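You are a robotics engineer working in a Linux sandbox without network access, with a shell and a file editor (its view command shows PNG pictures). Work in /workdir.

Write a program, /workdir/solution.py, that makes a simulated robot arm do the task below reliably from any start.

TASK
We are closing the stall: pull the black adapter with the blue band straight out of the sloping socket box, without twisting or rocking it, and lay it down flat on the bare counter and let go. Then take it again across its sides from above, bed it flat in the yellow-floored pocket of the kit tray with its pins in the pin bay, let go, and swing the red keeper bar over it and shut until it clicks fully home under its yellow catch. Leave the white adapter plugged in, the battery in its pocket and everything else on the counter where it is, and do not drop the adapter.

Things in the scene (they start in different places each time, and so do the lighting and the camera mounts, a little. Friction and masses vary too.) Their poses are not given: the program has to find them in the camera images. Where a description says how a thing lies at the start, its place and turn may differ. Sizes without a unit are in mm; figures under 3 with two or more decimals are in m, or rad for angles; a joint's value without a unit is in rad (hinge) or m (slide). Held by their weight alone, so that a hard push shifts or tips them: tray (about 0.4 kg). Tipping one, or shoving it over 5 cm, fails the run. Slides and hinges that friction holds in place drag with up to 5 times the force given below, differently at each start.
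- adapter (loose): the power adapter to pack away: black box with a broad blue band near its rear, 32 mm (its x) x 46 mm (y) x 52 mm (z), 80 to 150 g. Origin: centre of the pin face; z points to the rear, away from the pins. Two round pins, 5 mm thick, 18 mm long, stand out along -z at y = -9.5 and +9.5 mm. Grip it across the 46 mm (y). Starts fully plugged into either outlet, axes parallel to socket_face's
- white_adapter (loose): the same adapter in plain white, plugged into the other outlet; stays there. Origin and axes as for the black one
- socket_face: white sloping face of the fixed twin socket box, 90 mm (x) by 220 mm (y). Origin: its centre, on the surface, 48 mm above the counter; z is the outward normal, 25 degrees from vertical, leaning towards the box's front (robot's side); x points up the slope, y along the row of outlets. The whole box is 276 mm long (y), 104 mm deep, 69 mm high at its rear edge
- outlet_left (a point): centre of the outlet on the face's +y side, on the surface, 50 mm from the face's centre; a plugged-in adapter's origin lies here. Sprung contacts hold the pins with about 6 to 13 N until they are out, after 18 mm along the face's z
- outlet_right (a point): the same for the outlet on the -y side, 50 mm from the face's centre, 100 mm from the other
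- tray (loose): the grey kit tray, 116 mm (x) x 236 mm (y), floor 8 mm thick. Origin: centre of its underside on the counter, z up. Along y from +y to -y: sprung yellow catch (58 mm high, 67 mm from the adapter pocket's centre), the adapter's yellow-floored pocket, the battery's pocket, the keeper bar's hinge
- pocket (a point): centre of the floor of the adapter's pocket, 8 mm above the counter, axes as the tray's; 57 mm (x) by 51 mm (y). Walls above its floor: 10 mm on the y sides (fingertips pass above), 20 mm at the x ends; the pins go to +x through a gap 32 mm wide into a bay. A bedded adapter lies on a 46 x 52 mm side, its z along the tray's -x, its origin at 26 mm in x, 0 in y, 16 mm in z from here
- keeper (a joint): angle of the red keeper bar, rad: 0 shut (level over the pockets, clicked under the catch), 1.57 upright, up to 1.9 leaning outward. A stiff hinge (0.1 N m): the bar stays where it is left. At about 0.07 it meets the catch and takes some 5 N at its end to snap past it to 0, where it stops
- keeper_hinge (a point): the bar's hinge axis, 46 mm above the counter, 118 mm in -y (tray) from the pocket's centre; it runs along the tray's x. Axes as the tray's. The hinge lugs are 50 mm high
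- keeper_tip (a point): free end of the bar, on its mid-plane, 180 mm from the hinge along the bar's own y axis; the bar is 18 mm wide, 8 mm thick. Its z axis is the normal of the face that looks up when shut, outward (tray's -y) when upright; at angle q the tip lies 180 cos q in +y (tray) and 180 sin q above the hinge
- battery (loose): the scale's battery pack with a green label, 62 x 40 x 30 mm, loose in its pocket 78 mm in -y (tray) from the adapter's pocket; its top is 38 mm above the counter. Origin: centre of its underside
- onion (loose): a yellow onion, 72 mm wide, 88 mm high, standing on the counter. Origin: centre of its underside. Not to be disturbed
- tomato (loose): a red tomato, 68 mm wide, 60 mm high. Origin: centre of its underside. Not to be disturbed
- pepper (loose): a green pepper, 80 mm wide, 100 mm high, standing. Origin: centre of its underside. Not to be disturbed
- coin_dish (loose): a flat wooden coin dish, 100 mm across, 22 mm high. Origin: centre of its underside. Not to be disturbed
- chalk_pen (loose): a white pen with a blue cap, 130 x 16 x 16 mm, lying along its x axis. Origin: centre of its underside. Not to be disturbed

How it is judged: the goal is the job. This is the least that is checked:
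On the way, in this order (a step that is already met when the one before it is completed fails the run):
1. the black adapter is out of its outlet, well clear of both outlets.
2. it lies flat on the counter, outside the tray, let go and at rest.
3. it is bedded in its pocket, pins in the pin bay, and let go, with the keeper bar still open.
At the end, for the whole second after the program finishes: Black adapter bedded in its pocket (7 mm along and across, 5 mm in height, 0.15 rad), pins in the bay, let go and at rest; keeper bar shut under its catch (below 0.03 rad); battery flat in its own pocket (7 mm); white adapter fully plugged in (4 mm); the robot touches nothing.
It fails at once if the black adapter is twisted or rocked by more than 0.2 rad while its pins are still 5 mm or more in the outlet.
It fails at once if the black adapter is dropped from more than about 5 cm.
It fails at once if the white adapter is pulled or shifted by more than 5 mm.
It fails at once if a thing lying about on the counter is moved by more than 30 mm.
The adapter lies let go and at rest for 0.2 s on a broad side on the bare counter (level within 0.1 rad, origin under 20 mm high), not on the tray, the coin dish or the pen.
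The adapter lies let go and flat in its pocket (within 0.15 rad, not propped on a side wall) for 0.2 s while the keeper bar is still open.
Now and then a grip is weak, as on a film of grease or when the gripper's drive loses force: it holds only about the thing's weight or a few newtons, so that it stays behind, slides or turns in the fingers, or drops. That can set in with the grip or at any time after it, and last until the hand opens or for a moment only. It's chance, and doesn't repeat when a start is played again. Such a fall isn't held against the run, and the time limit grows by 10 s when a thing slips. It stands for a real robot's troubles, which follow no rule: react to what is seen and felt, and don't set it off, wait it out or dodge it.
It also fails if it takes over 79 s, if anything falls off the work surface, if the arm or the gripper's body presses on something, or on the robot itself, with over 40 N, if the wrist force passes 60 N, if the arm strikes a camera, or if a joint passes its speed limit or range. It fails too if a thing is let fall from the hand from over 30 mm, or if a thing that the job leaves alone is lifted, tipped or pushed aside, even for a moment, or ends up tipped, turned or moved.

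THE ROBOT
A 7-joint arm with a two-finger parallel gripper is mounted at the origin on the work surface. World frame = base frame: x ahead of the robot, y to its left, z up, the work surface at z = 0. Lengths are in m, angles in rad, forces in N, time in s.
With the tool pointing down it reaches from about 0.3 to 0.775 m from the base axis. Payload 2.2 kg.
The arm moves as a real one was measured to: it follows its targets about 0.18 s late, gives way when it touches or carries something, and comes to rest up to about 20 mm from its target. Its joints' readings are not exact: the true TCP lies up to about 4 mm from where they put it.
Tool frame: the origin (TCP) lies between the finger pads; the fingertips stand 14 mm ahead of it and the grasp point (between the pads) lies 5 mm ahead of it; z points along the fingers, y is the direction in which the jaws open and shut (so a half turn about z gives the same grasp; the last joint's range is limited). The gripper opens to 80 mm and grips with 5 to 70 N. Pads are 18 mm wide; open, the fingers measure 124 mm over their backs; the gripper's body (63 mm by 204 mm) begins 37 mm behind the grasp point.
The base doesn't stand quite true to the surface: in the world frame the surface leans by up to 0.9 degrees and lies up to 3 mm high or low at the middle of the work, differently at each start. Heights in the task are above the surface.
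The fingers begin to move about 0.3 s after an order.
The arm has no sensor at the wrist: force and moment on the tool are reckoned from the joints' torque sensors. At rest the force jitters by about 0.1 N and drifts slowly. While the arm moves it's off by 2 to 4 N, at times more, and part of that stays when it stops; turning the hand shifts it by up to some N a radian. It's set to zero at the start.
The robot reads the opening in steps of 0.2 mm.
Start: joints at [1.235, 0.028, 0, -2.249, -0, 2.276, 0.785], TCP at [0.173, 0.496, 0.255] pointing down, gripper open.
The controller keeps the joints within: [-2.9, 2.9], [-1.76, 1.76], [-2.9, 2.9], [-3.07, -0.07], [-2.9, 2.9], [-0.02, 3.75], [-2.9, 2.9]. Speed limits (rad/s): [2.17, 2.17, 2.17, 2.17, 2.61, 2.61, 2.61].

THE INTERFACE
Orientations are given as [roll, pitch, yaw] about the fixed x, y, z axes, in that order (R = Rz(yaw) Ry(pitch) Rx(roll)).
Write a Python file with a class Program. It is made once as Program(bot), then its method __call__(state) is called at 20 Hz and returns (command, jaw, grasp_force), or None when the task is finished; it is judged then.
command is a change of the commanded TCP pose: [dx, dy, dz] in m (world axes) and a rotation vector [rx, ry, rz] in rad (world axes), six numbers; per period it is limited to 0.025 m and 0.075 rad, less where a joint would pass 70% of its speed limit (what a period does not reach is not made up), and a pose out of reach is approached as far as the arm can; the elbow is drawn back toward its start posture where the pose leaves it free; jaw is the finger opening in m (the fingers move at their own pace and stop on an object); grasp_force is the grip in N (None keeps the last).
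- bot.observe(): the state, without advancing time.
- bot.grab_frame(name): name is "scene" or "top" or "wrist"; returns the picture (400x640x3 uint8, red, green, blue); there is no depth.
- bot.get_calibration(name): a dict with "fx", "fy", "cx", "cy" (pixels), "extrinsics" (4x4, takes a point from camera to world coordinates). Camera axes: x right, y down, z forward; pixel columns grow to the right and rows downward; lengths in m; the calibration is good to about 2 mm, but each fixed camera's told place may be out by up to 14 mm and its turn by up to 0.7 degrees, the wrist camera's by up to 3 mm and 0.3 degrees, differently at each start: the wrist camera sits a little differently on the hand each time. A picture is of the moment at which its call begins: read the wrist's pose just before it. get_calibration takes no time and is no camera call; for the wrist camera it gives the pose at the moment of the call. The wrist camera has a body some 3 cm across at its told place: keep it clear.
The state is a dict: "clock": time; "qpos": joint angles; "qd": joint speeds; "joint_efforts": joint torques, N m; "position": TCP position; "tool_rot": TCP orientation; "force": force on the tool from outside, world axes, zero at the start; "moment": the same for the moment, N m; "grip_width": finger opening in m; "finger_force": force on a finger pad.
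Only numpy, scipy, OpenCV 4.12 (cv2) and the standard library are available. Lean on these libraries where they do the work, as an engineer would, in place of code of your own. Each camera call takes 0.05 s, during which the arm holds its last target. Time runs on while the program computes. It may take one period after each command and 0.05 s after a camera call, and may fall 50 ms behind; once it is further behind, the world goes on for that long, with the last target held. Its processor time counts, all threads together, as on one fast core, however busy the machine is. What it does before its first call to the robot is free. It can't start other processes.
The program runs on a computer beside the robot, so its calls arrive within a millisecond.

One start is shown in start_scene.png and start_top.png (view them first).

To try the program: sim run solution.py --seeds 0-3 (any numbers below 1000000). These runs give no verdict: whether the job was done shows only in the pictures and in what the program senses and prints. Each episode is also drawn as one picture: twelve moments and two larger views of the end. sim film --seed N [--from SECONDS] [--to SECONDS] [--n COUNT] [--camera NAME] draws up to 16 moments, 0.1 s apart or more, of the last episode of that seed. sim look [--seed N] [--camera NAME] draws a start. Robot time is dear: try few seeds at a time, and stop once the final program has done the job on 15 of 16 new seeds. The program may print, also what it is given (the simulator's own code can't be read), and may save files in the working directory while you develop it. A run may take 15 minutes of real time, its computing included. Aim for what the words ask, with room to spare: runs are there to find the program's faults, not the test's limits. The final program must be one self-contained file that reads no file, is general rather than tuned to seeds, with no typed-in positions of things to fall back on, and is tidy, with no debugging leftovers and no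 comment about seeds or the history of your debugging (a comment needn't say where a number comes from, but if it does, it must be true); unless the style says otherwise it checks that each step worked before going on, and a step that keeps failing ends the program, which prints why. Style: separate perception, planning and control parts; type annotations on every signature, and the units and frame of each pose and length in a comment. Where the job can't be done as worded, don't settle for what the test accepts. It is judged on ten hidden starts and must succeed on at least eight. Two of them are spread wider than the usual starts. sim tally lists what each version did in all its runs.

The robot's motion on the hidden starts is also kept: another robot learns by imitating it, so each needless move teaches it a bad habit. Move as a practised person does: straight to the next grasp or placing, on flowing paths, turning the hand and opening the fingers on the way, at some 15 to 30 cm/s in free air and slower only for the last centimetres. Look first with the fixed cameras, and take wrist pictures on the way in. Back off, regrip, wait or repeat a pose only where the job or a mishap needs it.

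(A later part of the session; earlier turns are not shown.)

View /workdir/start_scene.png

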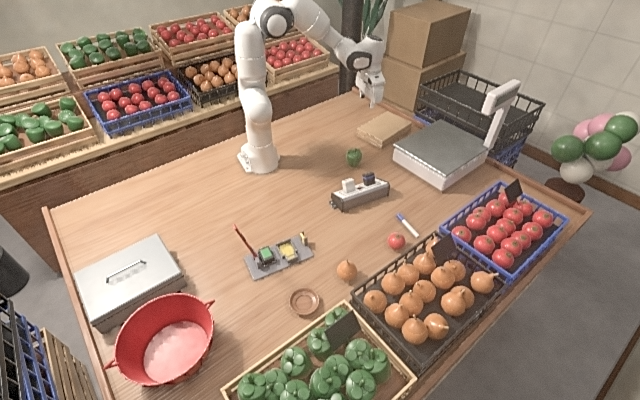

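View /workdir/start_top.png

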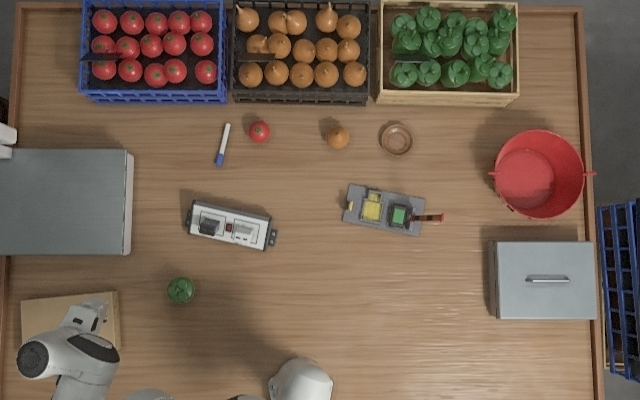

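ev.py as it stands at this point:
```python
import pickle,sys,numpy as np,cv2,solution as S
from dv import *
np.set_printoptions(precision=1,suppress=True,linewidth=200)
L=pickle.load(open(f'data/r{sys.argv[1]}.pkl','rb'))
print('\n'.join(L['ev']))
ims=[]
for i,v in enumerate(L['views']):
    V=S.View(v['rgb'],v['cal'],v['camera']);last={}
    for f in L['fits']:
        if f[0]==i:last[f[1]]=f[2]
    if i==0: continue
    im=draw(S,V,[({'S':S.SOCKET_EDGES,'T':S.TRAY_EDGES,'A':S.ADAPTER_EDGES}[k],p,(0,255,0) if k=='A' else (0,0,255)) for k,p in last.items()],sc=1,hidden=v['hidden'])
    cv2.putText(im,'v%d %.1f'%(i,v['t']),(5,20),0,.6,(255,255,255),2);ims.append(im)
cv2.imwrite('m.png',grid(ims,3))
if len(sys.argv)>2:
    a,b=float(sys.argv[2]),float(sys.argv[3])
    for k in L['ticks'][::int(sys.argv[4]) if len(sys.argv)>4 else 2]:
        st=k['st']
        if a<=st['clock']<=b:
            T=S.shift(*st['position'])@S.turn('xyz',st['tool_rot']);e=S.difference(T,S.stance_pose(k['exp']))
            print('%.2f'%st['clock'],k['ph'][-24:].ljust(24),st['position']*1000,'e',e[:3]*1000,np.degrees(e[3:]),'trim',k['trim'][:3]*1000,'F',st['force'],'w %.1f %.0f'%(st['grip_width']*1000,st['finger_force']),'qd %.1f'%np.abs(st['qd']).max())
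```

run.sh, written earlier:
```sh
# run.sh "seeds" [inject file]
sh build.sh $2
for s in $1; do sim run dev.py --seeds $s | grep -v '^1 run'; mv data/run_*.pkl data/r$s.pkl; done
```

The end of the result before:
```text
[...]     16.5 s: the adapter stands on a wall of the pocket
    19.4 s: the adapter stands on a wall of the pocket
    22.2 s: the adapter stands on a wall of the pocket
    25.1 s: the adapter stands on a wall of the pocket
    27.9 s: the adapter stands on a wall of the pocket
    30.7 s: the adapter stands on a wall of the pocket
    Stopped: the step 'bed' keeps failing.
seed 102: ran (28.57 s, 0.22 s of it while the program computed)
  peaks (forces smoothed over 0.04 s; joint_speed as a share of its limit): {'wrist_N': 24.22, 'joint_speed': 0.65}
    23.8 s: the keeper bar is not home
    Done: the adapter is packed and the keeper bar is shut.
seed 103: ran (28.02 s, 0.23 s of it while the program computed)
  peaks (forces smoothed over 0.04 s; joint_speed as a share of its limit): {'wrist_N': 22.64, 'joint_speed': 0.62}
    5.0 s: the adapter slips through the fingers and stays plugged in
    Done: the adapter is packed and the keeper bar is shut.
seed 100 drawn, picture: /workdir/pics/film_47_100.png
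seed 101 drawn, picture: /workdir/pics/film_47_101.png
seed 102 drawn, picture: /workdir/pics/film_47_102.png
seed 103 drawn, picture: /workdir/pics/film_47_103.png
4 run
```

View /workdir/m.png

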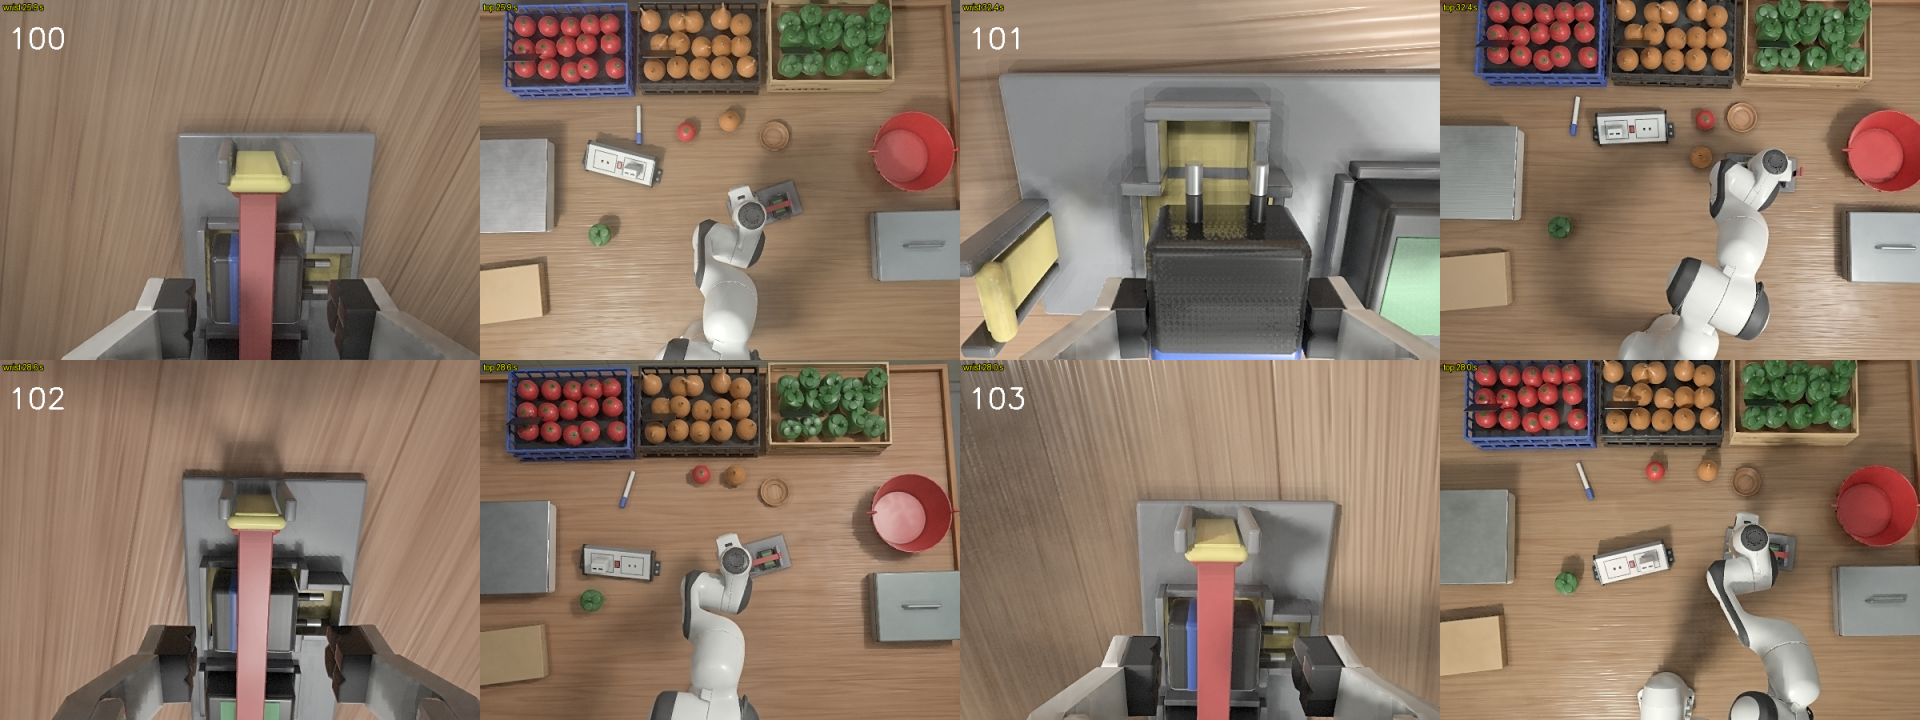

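```bash
cd /workdir; sh run.sh "102 101" | grep -v -e drawn -e printed; python3 ev.py 102 21.5 24.2 1 | tail -62| cut -c1-170 | awk 'NR<10||NR%2'; python3 ev.py 101 14 17.2 2 | cut -c1-170
```

View /workdir/m.png

```text
seed 102: ran (25.21 s, 0.21 s of it while the program computed)
  peaks (forces smoothed over 0.04 s; joint_speed as a share of its limit): {'wrist_N': 24.07, 'joint_speed': 0.65}
    Done: the adapter is packed and the keeper bar is shut.
seed 101: ran (33.45 s, 0.2 s of it while the program computed)
  peaks (forces smoothed over 0.04 s; joint_speed as a share of its limit): {'wrist_N': 6.5, 'joint_speed': 0.65}
    3.8 s: the black adapter is not in its outlet
    17.6 s: the adapter stands on a wall of the pocket
    20.4 s: the adapter stands on a wall of the pocket
    23.2 s: the adapter stands on a wall of the pocket
    25.9 s: the adapter stands on a wall of the pocket
    28.8 s: the adapter stands on a wall of the pocket
    31.6 s: the adapter stands on a wall of the pocket
    Stopped: the step 'bed' keeps failing.
9.51 v6 choose_top_grasp 3ms Grasp(tilt=0.0, flipped=False, opening=0.074)
10.41 == ['take']
10.71 v7 resting_adapter 6ms sup 0.87 n 146 [451.7  44.9  14.5] zaxis [-0.184 -0.983  0.021]
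12.26 == ['bed']
13.56 v8 held_adapter 6ms sup 0.83 n 90 [ 1.6 -0.2 13.7] zaxis [-1.    -0.001  0.009]
13.56 v8 update_tray 8ms True sup 0.70 n 79 [ 440.8 -146.     3.4] [ 0.   0.1 13.2]
13.91 v9 held_adapter 5ms sup 0.82 n 89 [ 1.4 -0.2 13.8] zaxis [-1.    -0.001  0.004]
13.91 v9 update_tray 3ms True sup 0.69 n 77 [ 441.2 -144.7    3.6] [-0.1  0.2 13.2]
14.26 v10 held_adapter 6ms sup 0.78 n 85 [ 1.4 -0.2 13.8] zaxis [-1.    -0.001  0.002]
17.06 v11 update_tray 7ms True sup 0.82 n 73 [ 441.2 -145.     4.5] [-0.2  0.6 13.2]
17.06 == ['approach_keeper']
23.71 v12 update_tray 5ms True sup 0.80 n 44 [ 445.  -143.5    4.6] [-0.2  0.4 13.5]
23.71 == []
21.56 shut_keeper              [ 428.  -101.8   83. ] e [-4.4  1.2  4.3] [ 0.3 -0.3  0.5] trim [ 8.5 -1.   6.2] F [-1.4  1.1  3.3] w 17.9 10 qd 0.4
21.66 shut_keeper              [428.5 -99.7  73. ] e [-3.2  1.   6.2] [ 0.2 -0.6  0.7] trim [ 9.4 -1.3  6.2] F [-1.8  1.3  4.8] w 17.5 50 qd 0.3
21.76 shut_keeper              [430.2 -99.2  67.2] e [-1.2  0.4  9. ] [ 0.2 -0.9  0.7] trim [ 9.6 -1.4  6.2] F [-2.1  2.1  4.2] w 17.5 50 qd 0.2
21.86 shut_keeper              [431.7 -99.3  63.2] e [ 0.4 -0.1 11.1] [ 0.2 -1.   0.7] trim [ 9.4 -1.3  6.2] F [-2.1  2.2  4.2] w 17.5 50 qd 0.1
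21.96 shut_keeper              [432.5 -99.2  59.4] e [ 1.2 -0.1 12.3] [ 0.2 -1.   0.7] trim [ 9.  -1.3  6.2] F [-1.9  1.6  4.4] w 17.5 50 qd 0.1
22.06 shut_keeper              [432.9 -98.9  55.7] e [ 1.7  0.1 13.6] [ 0.2 -1.1  0.8] trim [ 8.5 -1.3  6.2] F [-3.4  1.9  9.5] w 17.5 50 qd 0.1
22.16 shut_keeper              [433.1 -98.7  53.5] e [ 1.9  0.2 16.4] [ 0.2 -1.2  0.8] trim [ 7.9 -1.4  6.2] F [-2.   2.2  8.7] w 17.5 50 qd 0.1
22.26 shut_keeper              [433.  -98.4  49.9] e [ 1.8  0.4 17.8] [ 0.2 -1.3  0.8] trim [ 7.4 -1.5  6.2] F [-0.5  1.   5.2] w 17.5 50 qd 0.2
22.36 shut_keeper              [433.6 -98.1  45.1] e [ 2.4  0.7 18. ] [ 0.2 -1.5  0.8] trim [ 6.7 -1.7  6.2] F [-8.9  3.6 32.5] w 17.5 50 qd 0.1
22.46 shut_keeper              [434.8 -98.4  45.8] e [ 3.6  0.4 23.7] [ 0.1 -1.7  0.8] trim [ 5.5 -1.8  6.2] F [-4.1  3.  17.3] w 17.5 50 qd 0.0
22.56 hut_keeper/release/until [434.9 -98.4  45.6] e [ 3.7  0.4 28.5] [ 0.1 -1.8  0.8] trim [ 5.  -1.9  6.2] F [-6.2  4.1 21.1] w 17.5 50 qd 0.0
22.66 hut_keeper/release/until [435.3 -98.6  45.6] e [ 4.1  0.3 33.5] [ 0.1 -1.9  0.8] trim [ 5.  -1.9  6.2] F [-4.8  4.1 20. ] w 17.5 50 qd 0.0
22.76 hut_keeper/release/until [434.7 -98.7  46.5] e [-0.2 -0.2  0.9] [ 0.1 -1.6  0.8] trim [ 5.  -1.9  6.2] F [ 0.9  1.6 -1.1] w 17.5 50 qd 0.2
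22.86 hut_keeper/release/until [434.2 -98.7  46.5] e [-0.7 -0.2  0.9] [ 0.2 -1.3  0.8] trim [ 5.  -1.9  6.2] F [ 2.1  1.7 -1.5] w 17.5 50 qd 0.0
22.96 shut_keeper/move/follow  [433.8 -98.6  46.3] e [-1.1 -0.1  0.7] [ 0.2 -1.1  0.8] trim [ 5.2 -1.8  6. ] F [ 1.8  2.1 -0.1] w 23.6 0 qd 0.0
23.06 shut_keeper/move/follow  [433.6 -98.5  46.2] e [-1.3 -0.1  0.6] [ 0.2 -1.1  0.8] trim [ 5.7 -1.8  5.8] F [1.5 2.1 0. ] w 33.1 0 qd 0.0
23.16 shut_keeper/move/follow  [434.4 -98.5  46.6] e [-0.5 -0.1  0.9] [ 0.2 -1.   0.8] trim [ 5.8 -1.8  5.6] F [ 0.8  1.8 -0.3] w 42.0 0 qd 0.1
23.26 shut_keeper/move/follow  [437.  -98.9  48.7] e [ 2.1 -0.4  1.5] [ 0.2 -0.9  0.9] trim [ 5.1 -1.7  5.2] F [ 0.7  1.7 -1.1] w 43.8 0 qd 0.2
23.36 shut_keeper/move/follow  [438.9 -99.1  53.8] e [ 4.  -0.7  1.2] [ 0.1 -0.7  0.8] trim [ 3.8 -1.4  5. ] F [ 1.4  0.3 -2.4] w 44.0 0 qd 0.3
23.46 shut_keeper/arrive/until [439.2 -99.1  63.2] e [ 4.3 -0.7 -0.1] [ 0.1 -0.2  0.6] trim [ 2.6 -1.3  5.2] F [ 0.   0.3 -1.5] w 44.0 0 qd 0.4
23.56 shut_keeper/arrive/until [440.  -99.4  76.9] e [ 5.1 -0.9 -0.8] [0.1 0.2 0.4] trim [ 1.1 -1.   5.5] F [ 0.8 -1.1 -1.9] w 44.0 0 qd 0.5
23.66 shut_keeper/arrive/until [441.1 -99.8  92.6] e [ 6.2 -1.3 -0.3] [0.  0.4 0.2] trim [-0.8 -0.6  5.5] F [-0.1  0.8 -1.2] w 44.0 0 qd 0.4
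0.00 v0 keeper_angle 7ms 1.5749999999999975
0.00 == ['approach_socket']
3.15 v1 update_socket 15ms True sup 0.96 n 152 [675.3 124.8  46.4] [ -2.1 -25.5   2.2]
3.40 v2 update_socket 0ms True sup 0.98 n 155 [675.6 126.   46.1] [ -2.5 -25.6   2.5]
3.40 == ['unplug']
3.75 v3 update_socket 0ms True sup 0.94 n 126 [675.6 127.2  46.1] [ -2.6 -25.7   2.6]
3.75 v3 plugged_adapter 0ms sup 0.58 n 74 [665.4  77.9  70. ] zaxis [-0.475  0.025  0.88 ]
3.75 == ['find_adapter']
4.55 v4 plugged_adapter 3ms sup 0.91 n 116 [666.   78.1  71.6] zaxis [-0.433  0.025  0.901]
4.55 == ['unplug']
5.00 v5 update_socket 1ms True sup 0.95 n 124 [675.9 127.2  45.9] [ -2.5 -25.8   2.5]
5.00 v5 plugged_adapter 3ms sup 0.97 n 124 [665.9  78.   71.5] zaxis [-0.433  0.024  0.901]
7.20 v6 plugged_adapter 2ms sup 0.67 n 36 [661.6  79.1  79.9] zaxis [-0.425  0.024  0.905]
7.50 v7 held_adapter 6ms sup 0.87 n 67 [-1.3 -0.2 10.5] zaxis [-0.699 -0.    -0.715]
7.50 v7 choose_spot 16ms (array([ 0.41865672, -0.03356417,  1.22      ]), 0.11799067804435634)
7.50 == ['lay_down']
9.90 v8 held_adapter 5ms sup 0.90 n 69 [-1.2 -0.3 10.3] zaxis [-0.698  0.    -0.716]
11.60 v8 choose_top_grasp 4ms Grasp(tilt=0.0, flipped=False, opening=0.074)
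12.65 == ['take']
12.95 v9 resting_adapter 6ms sup 0.80 n 135 [422.3 -34.2  12.3] zaxis [-0.351 -0.936  0.033]
14.50 == ['bed']
16.00 v10 held_adapter 7ms sup 0.73 n 66 [ 0.7 -0.3 13.8] zaxis [-1.    -0.001  0.009]
16.00 v10 update_tray 7ms True sup 0.61 n 78 [ 526.4 -262.4    7.4] [-0. -0. -5.]
16.25 v11 held_adapter 9ms sup 0.71 n 64 [ 0.6 -0.3 13.8] zaxis [-1.    -0.002 -0.002]
16.25 v11 update_tray 3ms True sup 0.53 n 59 [ 526.8 -262.5    7.7] [-0.   0.1 -5.1]
16.65 v12 held_adapter 9ms sup 0.70 n 63 [ 0.6 -0.2 13.8] zaxis [-1.    -0.002 -0.003]
16.65 v12 update_tray 3ms True sup 0.61 n 58 [ 527.1 -263.3    8.7] [ 0.2  0.3 -5.1]
18.50 v13 held_adapter 10ms sup 0.81 n 74 [ 0.5 -0.3 13.9] zaxis [-1.    -0.003 -0.003]
18.50 v13 update_tray 3ms True sup 0.71 n 75 [ 527.  -263.3    8.8] [ 0.3  0.4 -5.3]
18.80 v14 held_adapter 6ms sup 0.74 n 67 [ 0.6 -0.3 13.8] zaxis [-1.    -0.003 -0.001]
18.80 v14 update_tray 0ms True sup 0.70 n 88 [ 526.8 -263.7    8.8] [ 0.4  0.4 -5.1]
19.25 v15 held_adapter 7ms sup 0.76 n 69 [ 0.6 -0.2 13.8] zaxis [-1.    -0.002 -0.003]
19.25 v15 update_tray 3ms True sup 0.68 n 78 [ 527.4 -262.8    8.5] [ 0.5  0.5 -5.1]
21.30 v16 held_adapter 6ms sup 0.77 n 70 [ 0.6 -0.2 13.8] zaxis [-1.    -0.002 -0.004]
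21.30 v16 update_tray 3ms True sup 0.73 n 75 [ 527.  -263.4    8.7] [ 0.6  0.5 -5.2]
21.60 v17 held_adapter 8ms sup 0.69 n 62 [ 0.7 -0.2 13.7] zaxis [-1.    -0.001 -0.   ]
21.60 v17 update_tray 3ms True sup 0.71 n 83 [ 526.8 -263.7    8.6] [ 0.6  0.5 -5.2]
22.05 v18 held_adapter 9ms sup 0.69 n 63 [ 0.5 -0.2 13.9] zaxis [-1.    -0.002 -0.005]
22.05 v18 update_tray 3ms True sup 0.69 n 70 [ 527.3 -262.9    8.7] [ 0.7  0.6 -5.1]
24.10 v19 held_adapter 8ms sup 0.79 n 71 [ 0.7 -0.2 13.7] zaxis [-1.    -0.001  0.001]
24.10 v19 update_tray 3ms True sup 0.77 n 79 [ 527.  -263.3    8.6] [ 0.7  0.6 -5.3]
24.40 v20 held_adapter 11ms sup 0.74 n 67 [ 0.6 -0.3 13.9] zaxis [-1.    -0.002 -0.002]
24.40 v20 update_tray 0ms True sup 0.73 n 92 [ 526.8 -263.7    8.4] [ 0.7  0.6 -5.2]
24.85 v21 held_adapter 8ms sup 0.69 n 63 [ 0.6 -0.2 13.8] zaxis [-1.    -0.002  0.   ]
24.85 v21 update_tray 3ms True sup 0.71 n 70 [ 527.3 -262.9    8.5] [ 0.8  0.6 -5.1]
26.90 v22 held_adapter 10ms sup 0.77 n 70 [ 0.6 -0.2 13.9] zaxis [-1.    -0.002 -0.002]
26.90 v22 update_tray 3ms True sup 0.74 n 76 [ 527.  -263.4    8.5] [ 0.8  0.6 -5.3]
27.20 v23 held_adapter 7ms sup 0.76 n 68 [ 0.7 -0.2 13.7] zaxis [-1.    -0.001  0.003]
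27.20 v23 update_tray 3ms True sup 0.78 n 98 [ 526.7 -263.8    8.5] [ 0.9  0.6 -5.2]
27.65 v24 held_adapter 11ms sup 0.67 n 65 [ 0.5 -0.2 13.9] zaxis [-1.    -0.001 -0.003]
27.65 v24 update_tray 3ms True sup 0.74 n 84 [ 527.4 -263.     8.3] [ 1.   0.6 -5.1]
29.70 v25 held_adapter 10ms sup 0.73 n 70 [ 0.6 -0.2 13.8] zaxis [-1.    -0.001  0.   ]
29.70 v25 update_tray 3ms True sup 0.75 n 77 [ 526.9 -263.4    8.3] [ 1.   0.6 -5.3]
30.00 v26 held_adapter 9ms sup 0.70 n 67 [ 0.6 -0.2 13.8] zaxis [-1.    -0.001  0.002]
30.00 v26 update_tray 3ms True sup 0.73 n 91 [ 526.7 -263.8    8.4] [ 1.   0.6 -5.1]
30.45 v27 held_adapter 7ms sup 0.67 n 65 [ 0.5 -0.2 13.9] zaxis [-1.    -0.001 -0.006]
30.45 v27 update_tray 3ms True sup 0.71 n 81 [ 527.4 -263.     8.1] [ 1.   0.5 -5. ]
32.00 == []
14.05 take/grip/close/until    [423.7 -34.3  26.1] e [ 1.4 -0.1 -1.7] [-0.1  0.1  0. ] trim [ 4.8 -0.1 -2.9] F [-1.8  1.  -0.1] w 67.9 0 qd 0.1
14.15 take/grip/close/until    [423.6 -34.2  26. ] e [ 1.3  0.  -1.8] [-0.   0.1 -0. ] trim [ 4.4 -0.1 -2.4] F [-1.6  0.9 -0.3] w 58.3 0 qd 0.0
14.25 take/grip/close/until    [423.6 -34.1  26. ] e [ 1.3  0.1 -1.8] [ 0.   0.1 -0.1] trim [ 4.  -0.2 -1.9] F [-2.3  1.1 -0.6] w 48.4 0 qd 0.0
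14.35 take/move/follow         [423.6 -34.1  25.9] e [ 1.3  0.1 -1.9] [ 0.1  0.1 -0. ] trim [ 3.7 -0.2 -1.3] F [-1.7  1.1  0.7] w 45.6 50 qd 0.0
14.45 take/move/follow         [423.6 -34.2  25.9] e [ 1.3 -0.  -1.9] [0.  0.1 0.1] trim [ 3.3 -0.2 -0.8] F [-1.9  1.1  1.5] w 45.6 50 qd 0.0
14.55 bed/follow               [423.6 -34.2  25.9] e [ 1.3 -0.  -1.9] [0.  0.1 0.2] trim [ 2.9 -0.2 -0.2] F [-1.8  0.6  0.6] w 45.6 50 qd 0.0
14.65 bed/follow               [423.9 -34.   26.3] e [ 1.6  0.2 -3.1] [-0.   0.   0.3] trim [ 2.4 -0.2  0.8] F [-2.4  0.9 -1.9] w 45.6 50 qd 0.1
14.75 bed/follow               [425.5 -33.6  29.9] e [ 3.2  0.8 -5.3] [-0.  -0.1 -0. ] trim [ 1.5 -0.5  2.6] F [-2.5  1.1 -3.5] w 45.6 50 qd 0.2
14.85 bed/follow               [428.6 -33.2  41.1] e [ 5.8  2.1 -6.8] [ 0.1 -0.1 -0.4] trim [-0.3 -1.2  4.9] F [-3.3  2.  -2.4] w 45.6 50 qd 0.5
14.95 bed/follow               [432.6 -36.4  61. ] e [ 8.4  1.7 -6. ] [ 0.3 -0.  -0.6] trim [-2.9 -1.8  6.6] F [ 0.5  1.1 -2.7] w 45.6 50 qd 0.7
15.05 bed/follow               [435.9 -44.3  85.7] e [ 8.5  0.4 -2.6] [ 0.3 -0.  -0.6] trim [-5.3 -2.   7.1] F [-0.9  1.8 -2.5] w 45.6 50 qd 0.7
15.15 bed/follow               [439.6 -56.5 109. ] e [6.4 0.3 2.6] [ 0.4 -0.4 -0.5] trim [-6.9 -2.2  5.9] F [0.6 2.2 0.5] w 45.6 50 qd 0.5
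15.25 bed/follow               [445.5 -74.3 126. ] e [3.5 0.4 7.8] [ 0.4 -1.  -0.3] trim [-7.7 -2.4  3.1] F [-1.4  3.7  0.1] w 45.6 50 qd 0.5
15.35 bed/follow               [451.6 -96.3 134. ] e [-0.8 -0.1 10.2] [ 0.2 -1.1  0. ] trim [-7.2 -2.4 -0. ] F [-0.4  2.5 -0.2] w 45.6 50 qd 0.5
15.45 bed/follow               [ 458.4 -120.3  136.8] e [-5.2 -1.  11.1] [-0.1 -0.9  0.4] trim [-5.4 -2.  -3.3] F [-0.3  3.2 -0.2] w 45.6 50 qd 0.5
15.55 bed/follow               [ 467.7 -144.5  136. ] e [-7.3 -1.9 10. ] [-0.5 -0.7  0.6] trim [-3.2 -1.4 -6.1] F [ 0.1  3.4 -0.8] w 45.6 50 qd 0.6
15.65 bed/follow               [ 479.6 -168.   132.8] e [-6.7 -2.   7.1] [-0.5 -0.4  0.5] trim [-1.3 -0.8 -8. ] F [ 0.5  3.3 -0.8] w 45.6 50 qd 0.7
15.75 bed/follow               [ 492.8 -190.5  128.4] e [-4.7 -1.4  3.2] [-0.4 -0.1  0.4] trim [-0.1 -0.4 -8.7] F [1.4 1.9 1.5] w 45.6 50 qd 0.7
15.85 bed/move/follow          [ 505.2 -211.2  123. ] e [-3.  -0.3 -0.9] [-0.2  0.1  0.3] trim [ 0.6 -0.3 -8.2] F [1.2 2.9 0.9] w 45.6 50 qd 0.7
15.95 bed/move/follow          [ 514.6 -228.5  116.7] e [-2.5  0.8 -4.8] [0.  0.4 0.2] trim [ 1.2 -0.5 -6.6] F [3.3 0.4 0. ] w 45.6 50 qd 0.7
16.10 bed/move/follow          [ 521.9 -244.9  106.2] e [-3.6  2.1 -9.5] [0.3 0.7 0.6] trim [ 2.3 -1.  -3.6] F [ 4.6 -0.1  0. ] w 45.6 50 qd 0.6
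16.20 bed/move/follow          [ 523.6 -249.4   99.6] e [ -3.4   1.1 -13.2] [ 0.5  1.  -0.8] trim [ 3.5 -1.8 -0.2] F [4.5 0.2 0.6] w 45.6 50 qd 0.5
16.35 bed/move/follow          [ 525.1 -254.6   91. ] e [-3.7  3.5 -6. ] [0.6 1.1 0.7] trim [ 4.6 -2.9  1.8] F [4.8 0.5 0.3] w 45.6 50 qd 0.2
16.45 bed/arrive/until         [ 525.2 -257.7   86.2] e [-3.4  1.5 -6.5] [0.4 1.1 0. ] trim [ 5.5 -3.4  2.9] F [5.1 0.1 0.3] w 45.6 50 qd 0.1
16.55 bed/arrive/until         [ 524.9 -260.3   80.9] e [-2.5  0.6  0.3] [ 0.3  0.5 -0.3] trim [ 6.2 -3.4  2.7] F [ 5.   0.2 -0. ] w 45.6 50 qd 0.1
16.65 bed/until                [ 524.8 -262.    75.2] e [-1.8 -0.6  1.6] [ 0.3  0.2 -0.5] trim [ 6.7 -3.2  2.1] F [ 5.2 -0.2  0.5] w 45.6 50 qd 0.1
16.80 bed/move/follow          [ 525.5 -262.9   67.5] e [-0.7 -0.6  1.4] [ 0.3 -0.2 -0.4] trim [ 6.9 -3.   1.8] F [ 7.  -0.3  0.6] w 45.6 50 qd 0.1
16.90 bed/move/follow          [ 526.3 -262.7   64.7] e [ 0.1 -0.1  0.8] [ 0.3 -0.2 -0.4] trim [ 6.8 -3.   1.8] F [ 6.2 -0.5  0.2] w 45.6 50 qd 0.1
17.00 bed/move/follow          [ 527.2 -262.2   63.4] e [0.9 0.8 0.3] [ 0.4 -0.3 -0.4] trim [ 6.5 -3.2  1.7] F [ 5.7 -0.4  0.6] w 45.6 50 qd 0.1
17.10 bed/move/follow          [ 527.8 -262.    62.4] e [1.3 1.3 0.3] [ 0.4 -0.3 -0.3] trim [ 6.1 -3.7  1.6] F [ 5.2 -0.1  1.5] w 45.6 50 qd 0.1
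17.20 bed/touch_down/follow    [ 527.5 -262.4   60.5] e [0.9 1.2 0.7] [ 0.4 -0.2 -0. ] trim [ 5.8 -4.   1.3] F [5.  0.2 1.5] w 45.6 50 qd 0.1
```

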